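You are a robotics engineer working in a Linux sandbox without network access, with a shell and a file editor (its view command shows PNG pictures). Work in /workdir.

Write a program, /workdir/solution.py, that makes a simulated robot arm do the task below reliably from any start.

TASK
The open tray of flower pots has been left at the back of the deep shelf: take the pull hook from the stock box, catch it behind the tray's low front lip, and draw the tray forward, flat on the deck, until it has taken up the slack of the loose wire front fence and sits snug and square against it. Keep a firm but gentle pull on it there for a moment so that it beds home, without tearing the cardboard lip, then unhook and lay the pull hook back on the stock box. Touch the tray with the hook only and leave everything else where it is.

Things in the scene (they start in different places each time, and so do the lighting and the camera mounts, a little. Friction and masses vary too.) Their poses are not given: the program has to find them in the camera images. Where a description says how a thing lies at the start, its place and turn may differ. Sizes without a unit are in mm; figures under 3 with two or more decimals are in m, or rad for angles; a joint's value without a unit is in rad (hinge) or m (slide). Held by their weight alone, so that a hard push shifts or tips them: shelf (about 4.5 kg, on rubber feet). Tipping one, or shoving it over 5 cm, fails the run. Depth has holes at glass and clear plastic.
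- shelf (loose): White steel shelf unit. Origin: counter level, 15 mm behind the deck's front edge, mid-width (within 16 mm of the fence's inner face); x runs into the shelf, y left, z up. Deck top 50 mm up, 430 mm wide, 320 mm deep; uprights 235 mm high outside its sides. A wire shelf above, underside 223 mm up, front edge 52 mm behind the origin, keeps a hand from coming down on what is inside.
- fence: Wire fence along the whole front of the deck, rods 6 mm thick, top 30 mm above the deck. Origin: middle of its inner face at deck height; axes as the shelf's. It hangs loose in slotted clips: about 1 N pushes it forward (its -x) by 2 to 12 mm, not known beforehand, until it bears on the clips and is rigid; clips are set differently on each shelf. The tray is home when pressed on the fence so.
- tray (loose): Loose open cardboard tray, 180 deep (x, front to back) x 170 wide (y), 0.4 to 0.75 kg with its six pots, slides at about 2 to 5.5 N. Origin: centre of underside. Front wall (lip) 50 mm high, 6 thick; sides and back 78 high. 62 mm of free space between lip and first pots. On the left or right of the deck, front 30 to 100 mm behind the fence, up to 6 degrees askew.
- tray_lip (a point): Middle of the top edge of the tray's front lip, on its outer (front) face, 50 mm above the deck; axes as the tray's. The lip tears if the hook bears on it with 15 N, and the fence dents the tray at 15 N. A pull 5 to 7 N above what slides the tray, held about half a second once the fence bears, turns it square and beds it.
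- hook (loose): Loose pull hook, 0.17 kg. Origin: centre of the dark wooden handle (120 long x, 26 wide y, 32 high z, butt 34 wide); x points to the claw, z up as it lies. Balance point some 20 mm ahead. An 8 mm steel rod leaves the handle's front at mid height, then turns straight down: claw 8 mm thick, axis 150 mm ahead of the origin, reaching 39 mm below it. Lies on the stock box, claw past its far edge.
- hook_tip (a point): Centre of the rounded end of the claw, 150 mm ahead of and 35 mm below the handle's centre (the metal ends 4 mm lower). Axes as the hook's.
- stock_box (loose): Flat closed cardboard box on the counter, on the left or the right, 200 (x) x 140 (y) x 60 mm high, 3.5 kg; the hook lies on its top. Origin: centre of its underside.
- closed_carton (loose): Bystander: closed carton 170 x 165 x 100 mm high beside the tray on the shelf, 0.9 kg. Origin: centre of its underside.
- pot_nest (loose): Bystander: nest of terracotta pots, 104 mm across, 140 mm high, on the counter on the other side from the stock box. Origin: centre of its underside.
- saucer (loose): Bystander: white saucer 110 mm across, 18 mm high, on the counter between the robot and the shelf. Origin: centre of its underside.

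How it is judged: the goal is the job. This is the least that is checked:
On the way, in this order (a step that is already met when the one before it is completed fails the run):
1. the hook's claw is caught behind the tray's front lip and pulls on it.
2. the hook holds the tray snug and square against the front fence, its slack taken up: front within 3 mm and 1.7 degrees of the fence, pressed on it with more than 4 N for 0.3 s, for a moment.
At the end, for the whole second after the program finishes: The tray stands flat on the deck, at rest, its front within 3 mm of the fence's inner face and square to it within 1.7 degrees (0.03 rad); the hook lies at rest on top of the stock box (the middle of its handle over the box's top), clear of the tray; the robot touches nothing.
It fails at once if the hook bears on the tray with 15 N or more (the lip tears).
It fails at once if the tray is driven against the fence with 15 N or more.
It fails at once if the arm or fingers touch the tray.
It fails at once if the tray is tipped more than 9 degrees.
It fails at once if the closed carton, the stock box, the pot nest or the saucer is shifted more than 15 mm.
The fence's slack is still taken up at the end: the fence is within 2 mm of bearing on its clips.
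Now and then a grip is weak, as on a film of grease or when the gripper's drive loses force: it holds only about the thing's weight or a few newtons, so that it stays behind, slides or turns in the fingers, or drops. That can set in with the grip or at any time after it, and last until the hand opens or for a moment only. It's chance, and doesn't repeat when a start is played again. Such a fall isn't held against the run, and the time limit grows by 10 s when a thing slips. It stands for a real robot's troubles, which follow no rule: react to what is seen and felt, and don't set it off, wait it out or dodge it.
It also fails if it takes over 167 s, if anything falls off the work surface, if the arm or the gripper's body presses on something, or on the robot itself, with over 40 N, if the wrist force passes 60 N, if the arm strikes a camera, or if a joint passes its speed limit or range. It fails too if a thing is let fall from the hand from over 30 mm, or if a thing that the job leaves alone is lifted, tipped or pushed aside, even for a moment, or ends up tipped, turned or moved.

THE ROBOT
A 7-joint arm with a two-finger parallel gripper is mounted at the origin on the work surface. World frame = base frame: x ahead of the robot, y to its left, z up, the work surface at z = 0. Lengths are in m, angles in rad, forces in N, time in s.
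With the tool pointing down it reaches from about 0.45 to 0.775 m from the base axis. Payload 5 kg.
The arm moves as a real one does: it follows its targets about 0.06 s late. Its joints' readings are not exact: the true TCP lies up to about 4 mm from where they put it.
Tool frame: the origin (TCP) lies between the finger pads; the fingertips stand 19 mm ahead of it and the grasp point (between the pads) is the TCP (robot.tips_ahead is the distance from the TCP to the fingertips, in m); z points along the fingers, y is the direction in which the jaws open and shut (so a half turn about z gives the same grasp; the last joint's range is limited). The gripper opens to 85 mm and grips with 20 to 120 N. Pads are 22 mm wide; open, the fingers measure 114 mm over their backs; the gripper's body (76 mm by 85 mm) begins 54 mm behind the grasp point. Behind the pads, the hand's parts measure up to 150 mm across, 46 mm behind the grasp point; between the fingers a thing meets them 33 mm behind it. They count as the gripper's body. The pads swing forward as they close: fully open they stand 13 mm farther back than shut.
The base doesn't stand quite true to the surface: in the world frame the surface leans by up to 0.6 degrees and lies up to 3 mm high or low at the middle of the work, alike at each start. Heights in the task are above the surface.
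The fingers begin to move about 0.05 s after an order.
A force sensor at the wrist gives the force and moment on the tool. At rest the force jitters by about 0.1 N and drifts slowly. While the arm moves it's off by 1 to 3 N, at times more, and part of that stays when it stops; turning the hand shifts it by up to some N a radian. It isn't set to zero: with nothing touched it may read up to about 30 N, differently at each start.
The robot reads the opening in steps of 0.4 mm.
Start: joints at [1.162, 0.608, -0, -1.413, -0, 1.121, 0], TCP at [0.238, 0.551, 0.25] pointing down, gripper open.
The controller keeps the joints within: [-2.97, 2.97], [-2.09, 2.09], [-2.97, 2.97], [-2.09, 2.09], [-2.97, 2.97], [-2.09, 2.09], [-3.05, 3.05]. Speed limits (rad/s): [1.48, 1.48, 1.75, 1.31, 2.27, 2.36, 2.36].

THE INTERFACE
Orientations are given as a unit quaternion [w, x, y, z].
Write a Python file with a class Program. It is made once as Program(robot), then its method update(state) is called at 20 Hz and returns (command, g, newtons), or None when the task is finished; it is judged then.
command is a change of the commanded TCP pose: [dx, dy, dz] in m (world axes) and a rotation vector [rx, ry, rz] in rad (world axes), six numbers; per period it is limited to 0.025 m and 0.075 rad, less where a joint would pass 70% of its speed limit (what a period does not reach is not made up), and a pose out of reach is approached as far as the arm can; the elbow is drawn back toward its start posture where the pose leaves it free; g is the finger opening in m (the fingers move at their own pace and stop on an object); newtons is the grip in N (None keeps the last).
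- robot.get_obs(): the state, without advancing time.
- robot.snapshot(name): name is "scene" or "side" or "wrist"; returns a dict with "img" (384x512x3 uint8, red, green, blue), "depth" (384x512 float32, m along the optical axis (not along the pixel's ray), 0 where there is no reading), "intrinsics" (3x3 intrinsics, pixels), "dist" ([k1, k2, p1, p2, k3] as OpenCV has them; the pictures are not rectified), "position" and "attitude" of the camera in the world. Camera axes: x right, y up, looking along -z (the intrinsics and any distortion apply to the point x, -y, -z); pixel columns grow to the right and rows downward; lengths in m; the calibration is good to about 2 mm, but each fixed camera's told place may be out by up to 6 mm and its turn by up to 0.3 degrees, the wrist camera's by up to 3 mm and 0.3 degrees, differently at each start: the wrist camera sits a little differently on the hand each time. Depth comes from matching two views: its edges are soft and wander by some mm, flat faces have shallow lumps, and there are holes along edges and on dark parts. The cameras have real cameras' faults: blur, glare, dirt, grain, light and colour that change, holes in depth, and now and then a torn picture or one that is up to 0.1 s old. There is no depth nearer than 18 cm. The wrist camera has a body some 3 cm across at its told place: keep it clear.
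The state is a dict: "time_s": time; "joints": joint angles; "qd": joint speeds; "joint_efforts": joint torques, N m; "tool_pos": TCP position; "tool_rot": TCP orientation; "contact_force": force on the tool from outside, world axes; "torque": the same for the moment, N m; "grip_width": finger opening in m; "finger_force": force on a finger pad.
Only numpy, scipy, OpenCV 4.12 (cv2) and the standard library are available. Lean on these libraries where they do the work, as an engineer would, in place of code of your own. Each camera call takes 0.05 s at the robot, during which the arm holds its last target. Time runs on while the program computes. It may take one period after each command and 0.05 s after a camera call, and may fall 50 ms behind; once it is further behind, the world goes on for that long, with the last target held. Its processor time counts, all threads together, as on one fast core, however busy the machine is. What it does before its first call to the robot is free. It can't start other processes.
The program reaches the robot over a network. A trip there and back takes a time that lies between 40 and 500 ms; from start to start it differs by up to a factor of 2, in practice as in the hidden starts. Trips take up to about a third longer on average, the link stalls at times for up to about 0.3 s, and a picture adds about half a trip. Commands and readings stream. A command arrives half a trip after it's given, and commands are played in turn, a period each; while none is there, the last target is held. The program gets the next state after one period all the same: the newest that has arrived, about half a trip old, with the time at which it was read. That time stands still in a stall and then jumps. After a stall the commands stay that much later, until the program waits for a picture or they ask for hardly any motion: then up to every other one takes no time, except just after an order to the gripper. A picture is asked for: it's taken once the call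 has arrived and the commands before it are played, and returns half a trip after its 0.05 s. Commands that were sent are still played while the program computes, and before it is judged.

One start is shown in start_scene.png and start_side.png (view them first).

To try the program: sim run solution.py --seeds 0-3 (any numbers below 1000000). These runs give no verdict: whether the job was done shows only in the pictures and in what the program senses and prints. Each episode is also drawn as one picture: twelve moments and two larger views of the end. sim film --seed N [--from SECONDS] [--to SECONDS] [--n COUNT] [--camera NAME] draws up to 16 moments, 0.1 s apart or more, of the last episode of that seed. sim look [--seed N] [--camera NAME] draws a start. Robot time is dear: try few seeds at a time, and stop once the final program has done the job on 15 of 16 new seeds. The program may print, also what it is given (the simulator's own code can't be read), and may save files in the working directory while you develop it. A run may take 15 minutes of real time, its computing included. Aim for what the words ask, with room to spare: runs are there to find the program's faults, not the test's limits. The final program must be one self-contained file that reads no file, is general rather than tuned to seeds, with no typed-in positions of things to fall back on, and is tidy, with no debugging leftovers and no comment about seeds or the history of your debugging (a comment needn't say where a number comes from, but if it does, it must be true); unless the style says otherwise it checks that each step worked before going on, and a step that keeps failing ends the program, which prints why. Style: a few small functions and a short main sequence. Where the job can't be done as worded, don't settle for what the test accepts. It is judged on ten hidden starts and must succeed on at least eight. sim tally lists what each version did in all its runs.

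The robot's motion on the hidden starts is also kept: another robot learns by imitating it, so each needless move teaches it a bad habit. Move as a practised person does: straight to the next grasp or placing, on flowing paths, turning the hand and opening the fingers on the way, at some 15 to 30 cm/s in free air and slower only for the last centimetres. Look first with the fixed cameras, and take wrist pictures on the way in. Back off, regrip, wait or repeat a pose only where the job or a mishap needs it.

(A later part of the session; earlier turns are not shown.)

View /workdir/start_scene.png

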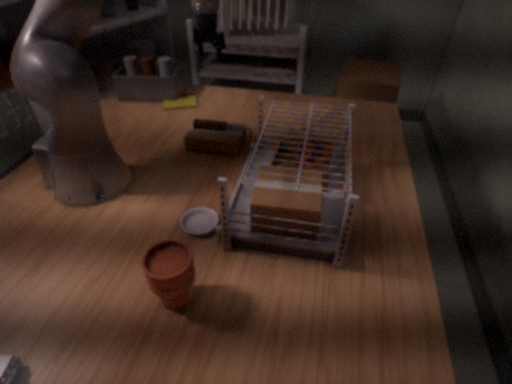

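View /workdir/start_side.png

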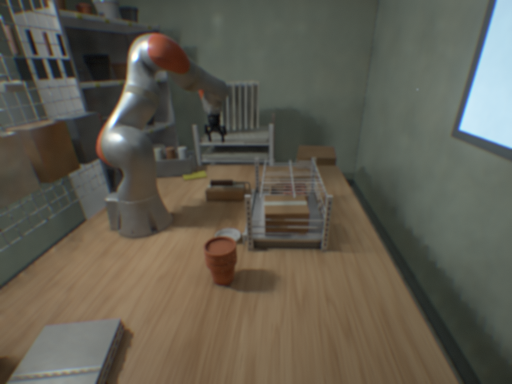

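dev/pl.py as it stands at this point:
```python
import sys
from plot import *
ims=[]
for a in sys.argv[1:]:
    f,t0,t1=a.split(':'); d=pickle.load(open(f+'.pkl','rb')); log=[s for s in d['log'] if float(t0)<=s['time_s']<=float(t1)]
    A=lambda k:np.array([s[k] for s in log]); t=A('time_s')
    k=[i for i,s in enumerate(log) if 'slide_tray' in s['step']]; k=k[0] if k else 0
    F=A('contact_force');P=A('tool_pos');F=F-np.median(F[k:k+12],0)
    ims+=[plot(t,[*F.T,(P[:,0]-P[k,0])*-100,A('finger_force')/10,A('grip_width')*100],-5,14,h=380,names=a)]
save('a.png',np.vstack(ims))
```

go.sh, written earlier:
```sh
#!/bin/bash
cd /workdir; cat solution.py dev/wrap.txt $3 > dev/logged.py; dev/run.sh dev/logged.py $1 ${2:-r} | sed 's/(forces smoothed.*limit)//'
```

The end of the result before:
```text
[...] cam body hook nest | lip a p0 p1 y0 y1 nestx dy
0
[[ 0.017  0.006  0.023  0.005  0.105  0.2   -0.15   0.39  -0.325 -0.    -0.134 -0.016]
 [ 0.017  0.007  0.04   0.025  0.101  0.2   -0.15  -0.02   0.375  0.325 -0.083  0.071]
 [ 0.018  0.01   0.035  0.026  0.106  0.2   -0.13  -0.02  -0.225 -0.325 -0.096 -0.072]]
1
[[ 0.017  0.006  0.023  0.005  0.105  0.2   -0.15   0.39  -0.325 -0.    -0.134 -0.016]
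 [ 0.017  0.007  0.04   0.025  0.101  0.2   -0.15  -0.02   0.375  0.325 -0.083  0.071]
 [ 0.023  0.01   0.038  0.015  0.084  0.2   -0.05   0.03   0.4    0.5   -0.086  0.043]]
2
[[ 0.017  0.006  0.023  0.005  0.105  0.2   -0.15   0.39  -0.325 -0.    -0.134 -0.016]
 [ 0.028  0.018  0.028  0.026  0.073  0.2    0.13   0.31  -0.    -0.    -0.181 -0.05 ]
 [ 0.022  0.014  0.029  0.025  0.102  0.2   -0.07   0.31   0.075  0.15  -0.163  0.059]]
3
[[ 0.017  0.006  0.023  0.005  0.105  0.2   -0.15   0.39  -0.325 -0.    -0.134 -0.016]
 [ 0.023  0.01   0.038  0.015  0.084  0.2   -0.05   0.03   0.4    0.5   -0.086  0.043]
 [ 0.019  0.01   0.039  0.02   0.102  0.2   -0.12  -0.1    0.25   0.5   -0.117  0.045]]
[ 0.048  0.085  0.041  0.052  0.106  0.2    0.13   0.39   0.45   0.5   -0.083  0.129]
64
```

```bash
cd /workdir/dev; echo "_spy('choose_turn',lambda a,r:(r,to_local(a[1].fence,a[1].nest_top)))" >> wrap.txt; ./go.sh 4014; ./go.sh 3004; python3 pl.py r4014:10:40 r3004:10:40; cp $(grep -o '/workdir/pics.*png' last.txt) c.png; cp $(ls -t ../pics/film_*_4014.png | head -1) c.png
```

View /workdir/dev/a.png

View /workdir/dev/c.png

```text
seed 4014: ran (35.65 s, 0.53 s of it while the program computed)
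  peaks : {'wrist_N': 15.03, 'joint_speed': 0.51}
  printed:
       find_hook (array([ 0.4201, -0.3417,  0.0683,  0.0639,  0.    ,  0.    ]), 0)
       find_slip [0.0004 0.0001 0.0193]
       find_wire_edge 0.049
       find_lip [0.0334 0.1043 0.    ]
       choose_turn (array([ 0.475, -0.02 ]), array([-0.1275,  0.1616,  0.0948]))
       choose_turn (array([ 0.475, -0.02 ]), array([-0.1275,  0.1616,  0.0948]))
       choose_turn (array([ 0.475, -0.02 ]), array([-0.1275,  0.1616,  0.0948]))
    The tray slid at 3.0 N and was held at 9.2 N
       find_slip [0.0004 0.0001 0.0195]
       find_lip [-0.0054  0.1032  0.    ]
    The tray is 5.4 mm past where the fence hung, 0 degrees askew
       find_hook (array([ 0.4198, -0.3419,  0.0687,  0.0636,  0.    ,  0.    ]), 0)
    Done: the tray is home and the hook is back on the stock box
seed 4014 drawn, picture: /workdir/pics/film_94_4014.png
1 run
seed 3004: ran (35.25 s, 0.53 s of it while the program computed)
  peaks : {'wrist_N': 14.63, 'joint_speed': 0.54}
  printed:
       find_hook (array([ 0.3253, -0.4041,  0.067 ,  0.2128,  0.    ,  0.    ]), 0)
       find_slip [0.0003 0.0011 0.0161]
       find_wire_edge 0.039
       find_lip [ 0.0452  0.1065 -0.0698]
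       choose_turn (array([ 0.35, -0.02]), array([-0.1227,  0.1756,  0.0946]))
       choose_turn (array([ 0.35, -0.02]), array([-0.1227,  0.1756,  0.0946]))
       choose_turn (array([ 0.35, -0.02]), array([-0.1227,  0.1756,  0.0946]))
    The tray slid at 1.6 N and was held at 8.6 N
       find_slip [0.     0.0012 0.0133]
       find_lip [-0.0112  0.1055  0.    ]
    The tray is 11.2 mm past where the fence hung, 0 degrees askew
       find_hook (array([ 0.3255, -0.4037,  0.0672,  0.2027,  0.    ,  0.    ]), 0)
    Done: the tray is home and the hook is back on the stock box
seed 3004 drawn, picture: /workdir/pics/film_95_3004.png
1 run
```

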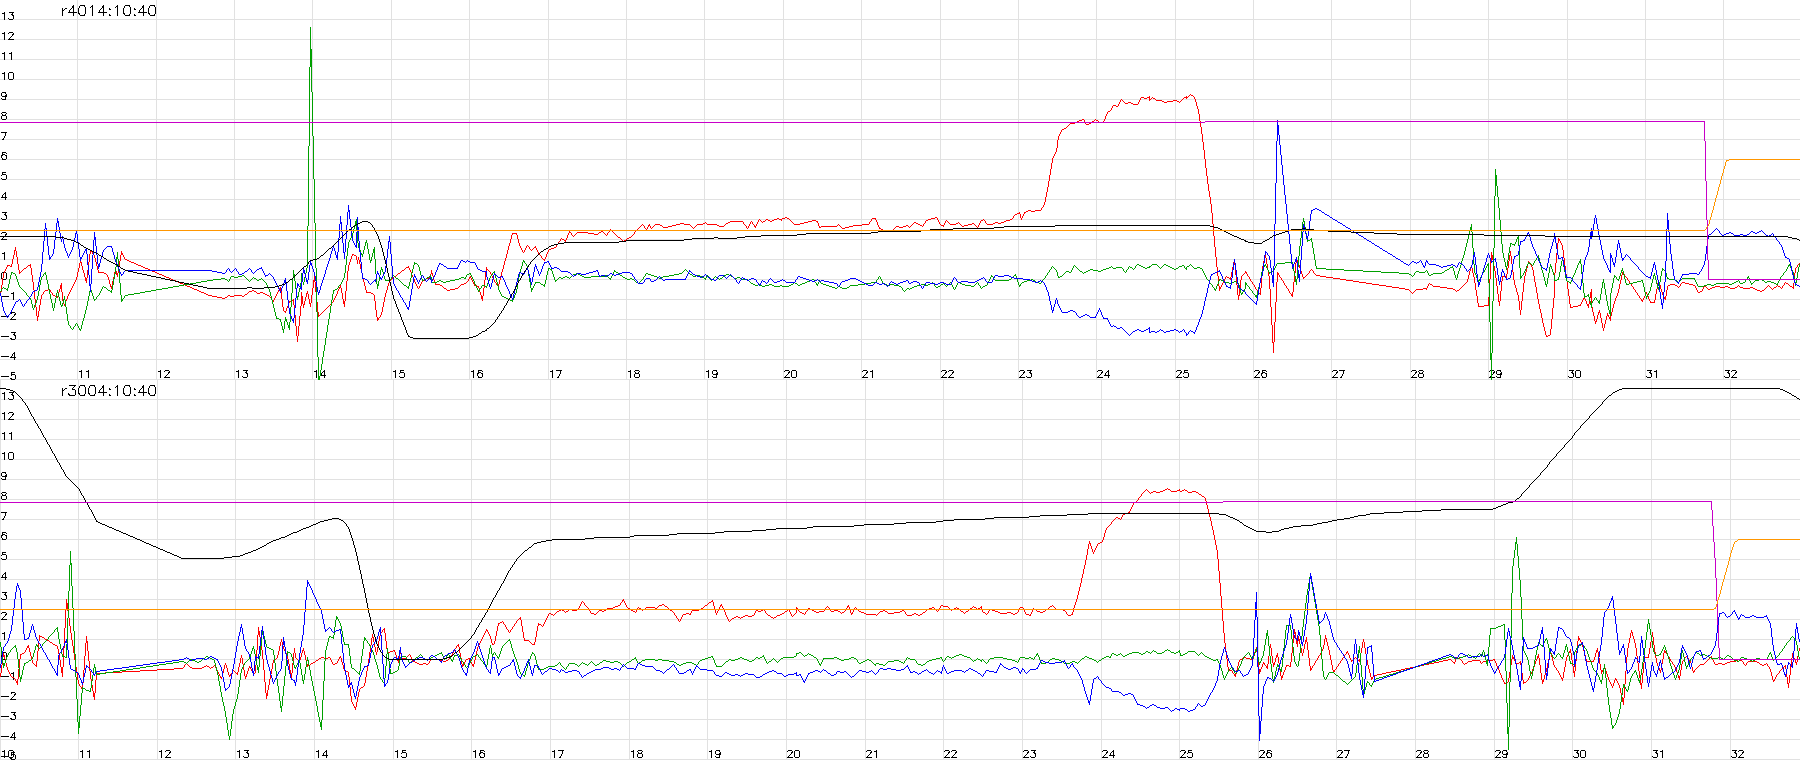

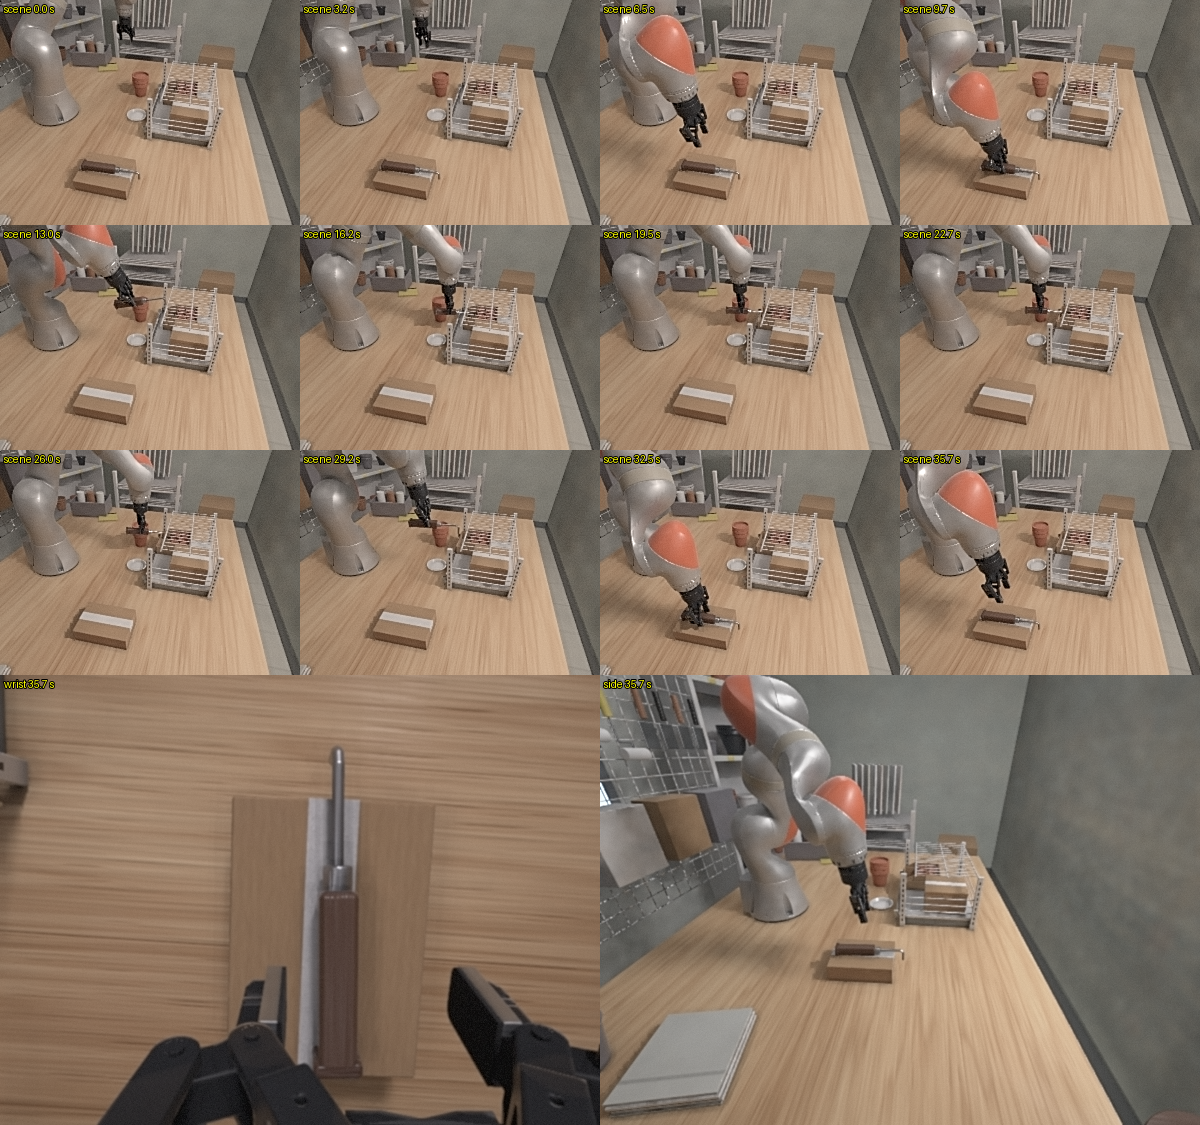

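```bash
cd /workdir; dev/go.sh 15 db dev/dropB.txt | grep -v -e find_ -e choose_ | tee dev/f0.txt; grep -q Done: dev/f0.txt && sim run solution.py --seeds 5000-5007 | sed 's/(forces smoothed.*limit)//' | tee dev/f1.txt && [ $(grep -c Done: dev/f1.txt) = 8 ] && sim run solution.py --seeds 5008-5015 | sed 's/(forces smoothed.*limit)//'
```

```text
seed 15: ran (76.68 s, 0.62 s of it while the program computed)
  peaks : {'wrist_N': 17.4, 'joint_speed': 0.55}
  printed:
    The grip is weak: letting go to grip again
    DROP 16.6
    The pull did not bed the tray
    The hook slipped out of the fingers
    The grip is weak: letting go to grip again
    Looking again: cannot see the hook
    Looking again: cannot see the hook
    The tray slid at 1.8 N and was held at 7.7 N
    The tray is 2.7 mm past where the fence hung, 0 degrees askew
    Done: the tray is home and the hook is back on the stock box
seed 15 drawn, picture: /workdir/pics/film_96_15.png
1 run
seed 5000: ran (29.76 s, 0.41 s of it while the program computed)
  peaks : {'wrist_N': 10.28, 'joint_speed': 0.43}
  printed:
    The tray slid at 1.3 N and was held at 7.5 N
    The tray is 9.1 mm past where the fence hung, 0 degrees askew
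    Done: the tray is home and the hook is back on the stock box
seed 5001: ran (35.28 s, 0.45 s of it while the program computed)
  peaks : {'wrist_N': 17.24, 'joint_speed': 0.53}
  printed:
    The tray slid at 3.0 N and was held at 9.0 N
    The tray is 5.2 mm past where the fence hung, 0 degrees askew
    Done: the tray is home and the hook is back on the stock box
seed 5002: ran (34.65 s, 0.38 s of it while the program computed)
  peaks : {'wrist_N': 10.48, 'joint_speed': 0.56}
  printed:
    The tray slid at 2.0 N and was held at 9.0 N
    The tray is 11.0 mm past where the fence hung, 0 degrees askew
    Done: the tray is home and the hook is back on the stock box
seed 5003: ran (33.12 s, 0.44 s of it while the program computed)
  peaks : {'wrist_N': 11.05, 'joint_speed': 0.53}
  printed:
    The tray slid at 1.8 N and was held at 8.1 N
    The tray is 8.0 mm past where the fence hung, 0 degrees askew
    Done: the tray is home and the hook is back on the stock box
seed 5004: ran (35.74 s, 0.43 s of it while the program computed)
  peaks : {'wrist_N': 18.72, 'joint_speed': 0.53}
  printed:
    The tray slid at 2.6 N and was held at 7.8 N
    The tray is 8.3 mm past where the fence hung, 0 degrees askew
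    Done: the tray is home and the hook is back on the stock box
seed 5005: ran (35.18 s, 0.46 s of it while the program computed)
  peaks : {'wrist_N': 14.73, 'joint_speed': 0.51}
  printed:
    The tray slid at 1.7 N and was held at 7.5 N
    The tray is 9.7 mm past where the fence hung, 0 degrees askew
    Done: the tray is home and the hook is back on the stock box
seed 5006: ran (41.24 s, 0.47 s of it while the program computed)
  peaks : {'wrist_N': 13.99, 'joint_speed': 0.57}
  printed:
    The tray slid at 2.6 N and was held at 8.0 N
    The tray is 9.8 mm past where the fence hung, 0 degrees askew
    Done: the tray is home and the hook is back on the stock box
seed 5007: ran (34.41 s, 0.38 s of it while the program computed)
  peaks : {'wrist_N': 13.95, 'joint_speed': 0.57}
  printed:
    The tray slid at 1.4 N and was held at 7.7 N
    The tray is 3.6 mm past where the fence hung, 0 degrees askew
    Done: the tray is home and the hook is back on the stock box
seed 5000 drawn, picture: /workdir/pics/film_104_5000.png
seed 5001 drawn, picture: /workdir/pics/film_104_5001.png
seed 5002 drawn, picture: /workdir/pics/film_104_5002.png
seed 5003 drawn, picture: /workdir/pics/film_104_5003.png
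seed 5004 drawn, picture: /workdir/pics/film_104_5004.png
seed 5005 drawn, picture: /workdir/pics/film_104_5005.png
seed 5006 drawn, picture: /workdir/pics/film_104_5006.png
seed 5007 drawn, picture: /workdir/pics/film_104_5007.png
8 run
seed 5008: ran (31.96 s, 0.45 s of it while the program computed)
  peaks : {'wrist_N': 16.83, 'joint_speed': 0.43}
  printed:
    The tray slid at 2.2 N and was held at 9.0 N
    The tray is 9.4 mm past where the fence hung, 0 degrees askew
    Done: the tray is home and the hook is back on the stock box
seed 5009: ran (36.42 s, 0.46 s of it while the program computed)
  peaks : {'wrist_N': 13.53, 'joint_speed': 0.57}
  printed:
    The tray slid at 2.0 N and was held at 8.0 N
    The tray is 6.1 mm past where the fence hung, 0 degrees askew
    Done: the tray is home and the hook is back on the stock box
seed 5010: ran (40.93 s, 0.45 s of it while the program computed)
  peaks : {'wrist_N': 19.25, 'joint_speed': 0.55}
  printed:
    The grip is weak: letting go to grip again
    The grip is weak: letting go to grip again
    The tray slid at 2.1 N and was held at 8.6 N
    The tray is 3.0 mm past where the fence hung, 0 degrees askew
    Done: the tray is home and the hook is back on the stock box
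seed 5011: ran (32.07 s, 0.41 s of it while the program computed)
  peaks : {'wrist_N': 14.1, 'joint_speed': 0.46}
  printed:
    The tray slid at 2.1 N and was held at 8.3 N
    The tray is 5.9 mm past where the fence hung, 0 degrees askew
    Done: the tray is home and the hook is back on the stock box
seed 5012: ran (29.09 s, 0.45 s of it while the program computed)
  peaks : {'wrist_N': 19.15, 'joint_speed': 0.53}
  printed:
    The tray slid at 2.3 N and was held at 8.3 N
    The tray is 1.0 mm past where the fence hung, 0 degrees askew
    Done: the tray is home and the hook is back on the stock box
seed 5013: ran (35.83 s, 0.42 s of it while the program computed)
  peaks : {'wrist_N': 17.47, 'joint_speed': 0.51}
  printed:
    The tray slid at 2.4 N and was held at 9.0 N
    The tray is 9.6 mm past where the fence hung, 0 degrees askew
    Done: the tray is home and the hook is back on the stock box
seed 5014: ran (27.77 s, 0.36 s of it while the program computed)
  peaks : {'wrist_N': 17.63, 'joint_speed': 0.5}
  printed:
    The tray slid at 1.9 N and was held at 8.4 N
    The tray is 3.0 mm past where the fence hung, 0 degrees askew
    Done: the tray is home and the hook is back on the stock box
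seed 5015: ran (28.76 s, 0.43 s of it while the program computed)
  peaks : {'wrist_N': 10.42, 'joint_speed': 0.56}
  printed:
    The tray slid at 1.9 N and was held at 7.3 N
    The tray is 2.0 mm past where the fence hung, 0 degrees askew
    Done: the tray is home and the hook is back on the stock box
seed 5008 drawn, picture: /workdir/pics/film_112_5008.png
seed 5009 drawn, picture: /workdir/pics/film_112_5009.png
seed 5010 drawn, picture: /workdir/pics/film_112_5010.png
seed 5011 drawn, picture: /workdir/pics/film_112_5011.png
seed 5012 drawn, picture: /workdir/pics/film_112_5012.png
seed 5013 drawn, picture: /workdir/pics/film_112_5013.png
seed 5014 drawn, picture: /workdir/pics/film_112_5014.png
seed 5015 drawn, picture: /workdir/pics/film_112_5015.png
8 run
```

```bash
cd /workdir; python3 -c "
import cv2,glob,numpy as np,ast,re
f=sorted(glob.glob('pics/film_*_50??.png'),key=lambda s:s[-8:]); I=[]
for x in f:
    m=cv2.imread(x); I.append(np.hstack([m[:225,:300],m[450:675,900:],cv2.resize(m[675:,:600],(300,225))]))
cv2.imwrite('dev/a.png',np.vstack([np.hstack(I[i:i+2]) for i in range(0,16,2)]))
s=open('solution.py').read(); t=ast.parse(s)
n=[x.name for x in ast.walk(t) if isinstance(x,ast.FunctionDef)]+re.findall(r'\b[A-Z_]{4,}\b',s)
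print('unused',{k for k in n if len(re.findall(r'\b'+k+r'\b',s))<2},len(s.splitlines()))
"; grep -n -i "seed\|open(\|pickle" solution.py; sim tally | tail -8
```

View /workdir/dev/a.png

```text
unused {'update', 'BORDER_CONSTANT'} 719
326:                                 x0=np.zeros(4), popsize=30, maxiter=60, seed=0, polish=False,
version 20, dev/logged.py: 2 runs, on seeds 103,2004; peak wrist force 14 N, highest fall 1 mm, largest shift of a thing to be left alone 0 mm
version 21, solution.py: 8 runs, on seeds 3000-3007; peak wrist force 20 N, highest fall 1 mm, largest shift of a thing to be left alone 0 mm
version 22, dev/logged.py: 1 runs, on seeds 3004; peak wrist force 3 N, highest fall 0 mm, largest shift of a thing to be left alone 0 mm
version 23, dev/logged.py: 2 runs, on seeds 3004,4014; peak wrist force 60 N, highest fall 3 mm, largest shift of a thing to be left alone 14 mm
version 24, solution.py: 16 runs, on seeds 4000-4015; peak wrist force 44 N, highest fall 3 mm, largest shift of a thing to be left alone 17 mm
version 25, dev/logged.py: 2 runs, on seeds 3004,4014; peak wrist force 15 N, highest fall 1 mm, largest shift of a thing to be left alone 0 mm
version 26, dev/logged.py: 1 runs, on seeds 15; peak wrist force 17 N, highest fall 27 mm, largest shift of a thing to be left alone 0 mm
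version 27, solution.py as it stands: 16 runs, on seeds 5000-5015; peak wrist force 19 N, highest fall 2 mm, largest shift of a thing to be left alone 0 mm
```

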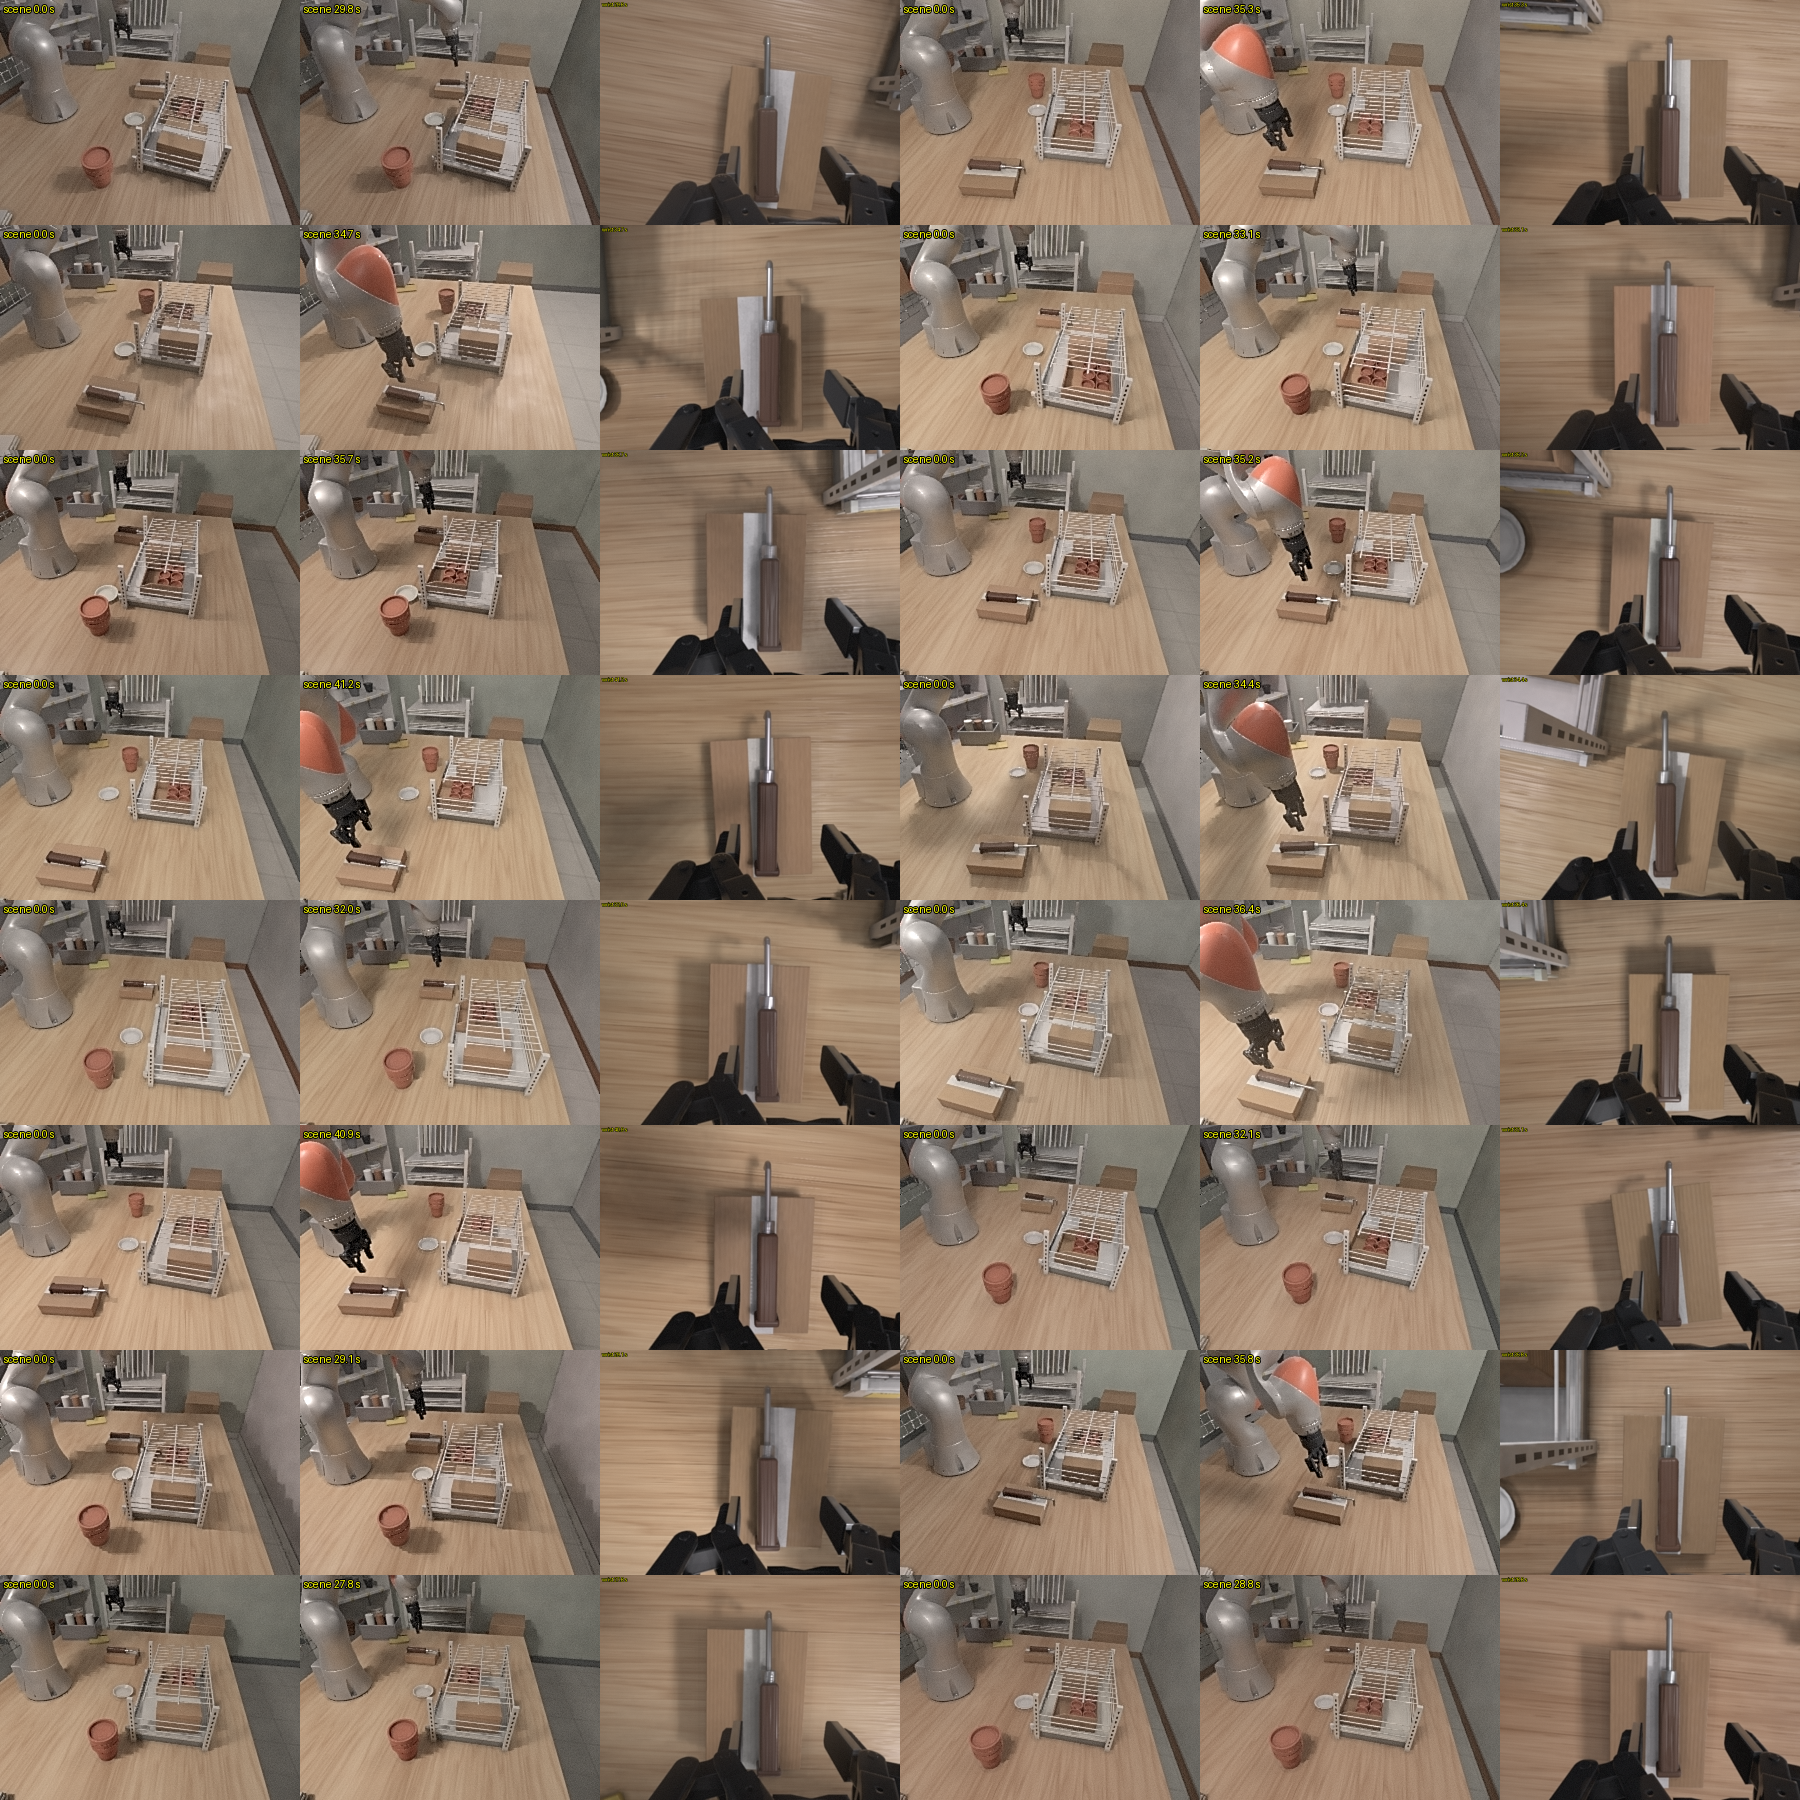

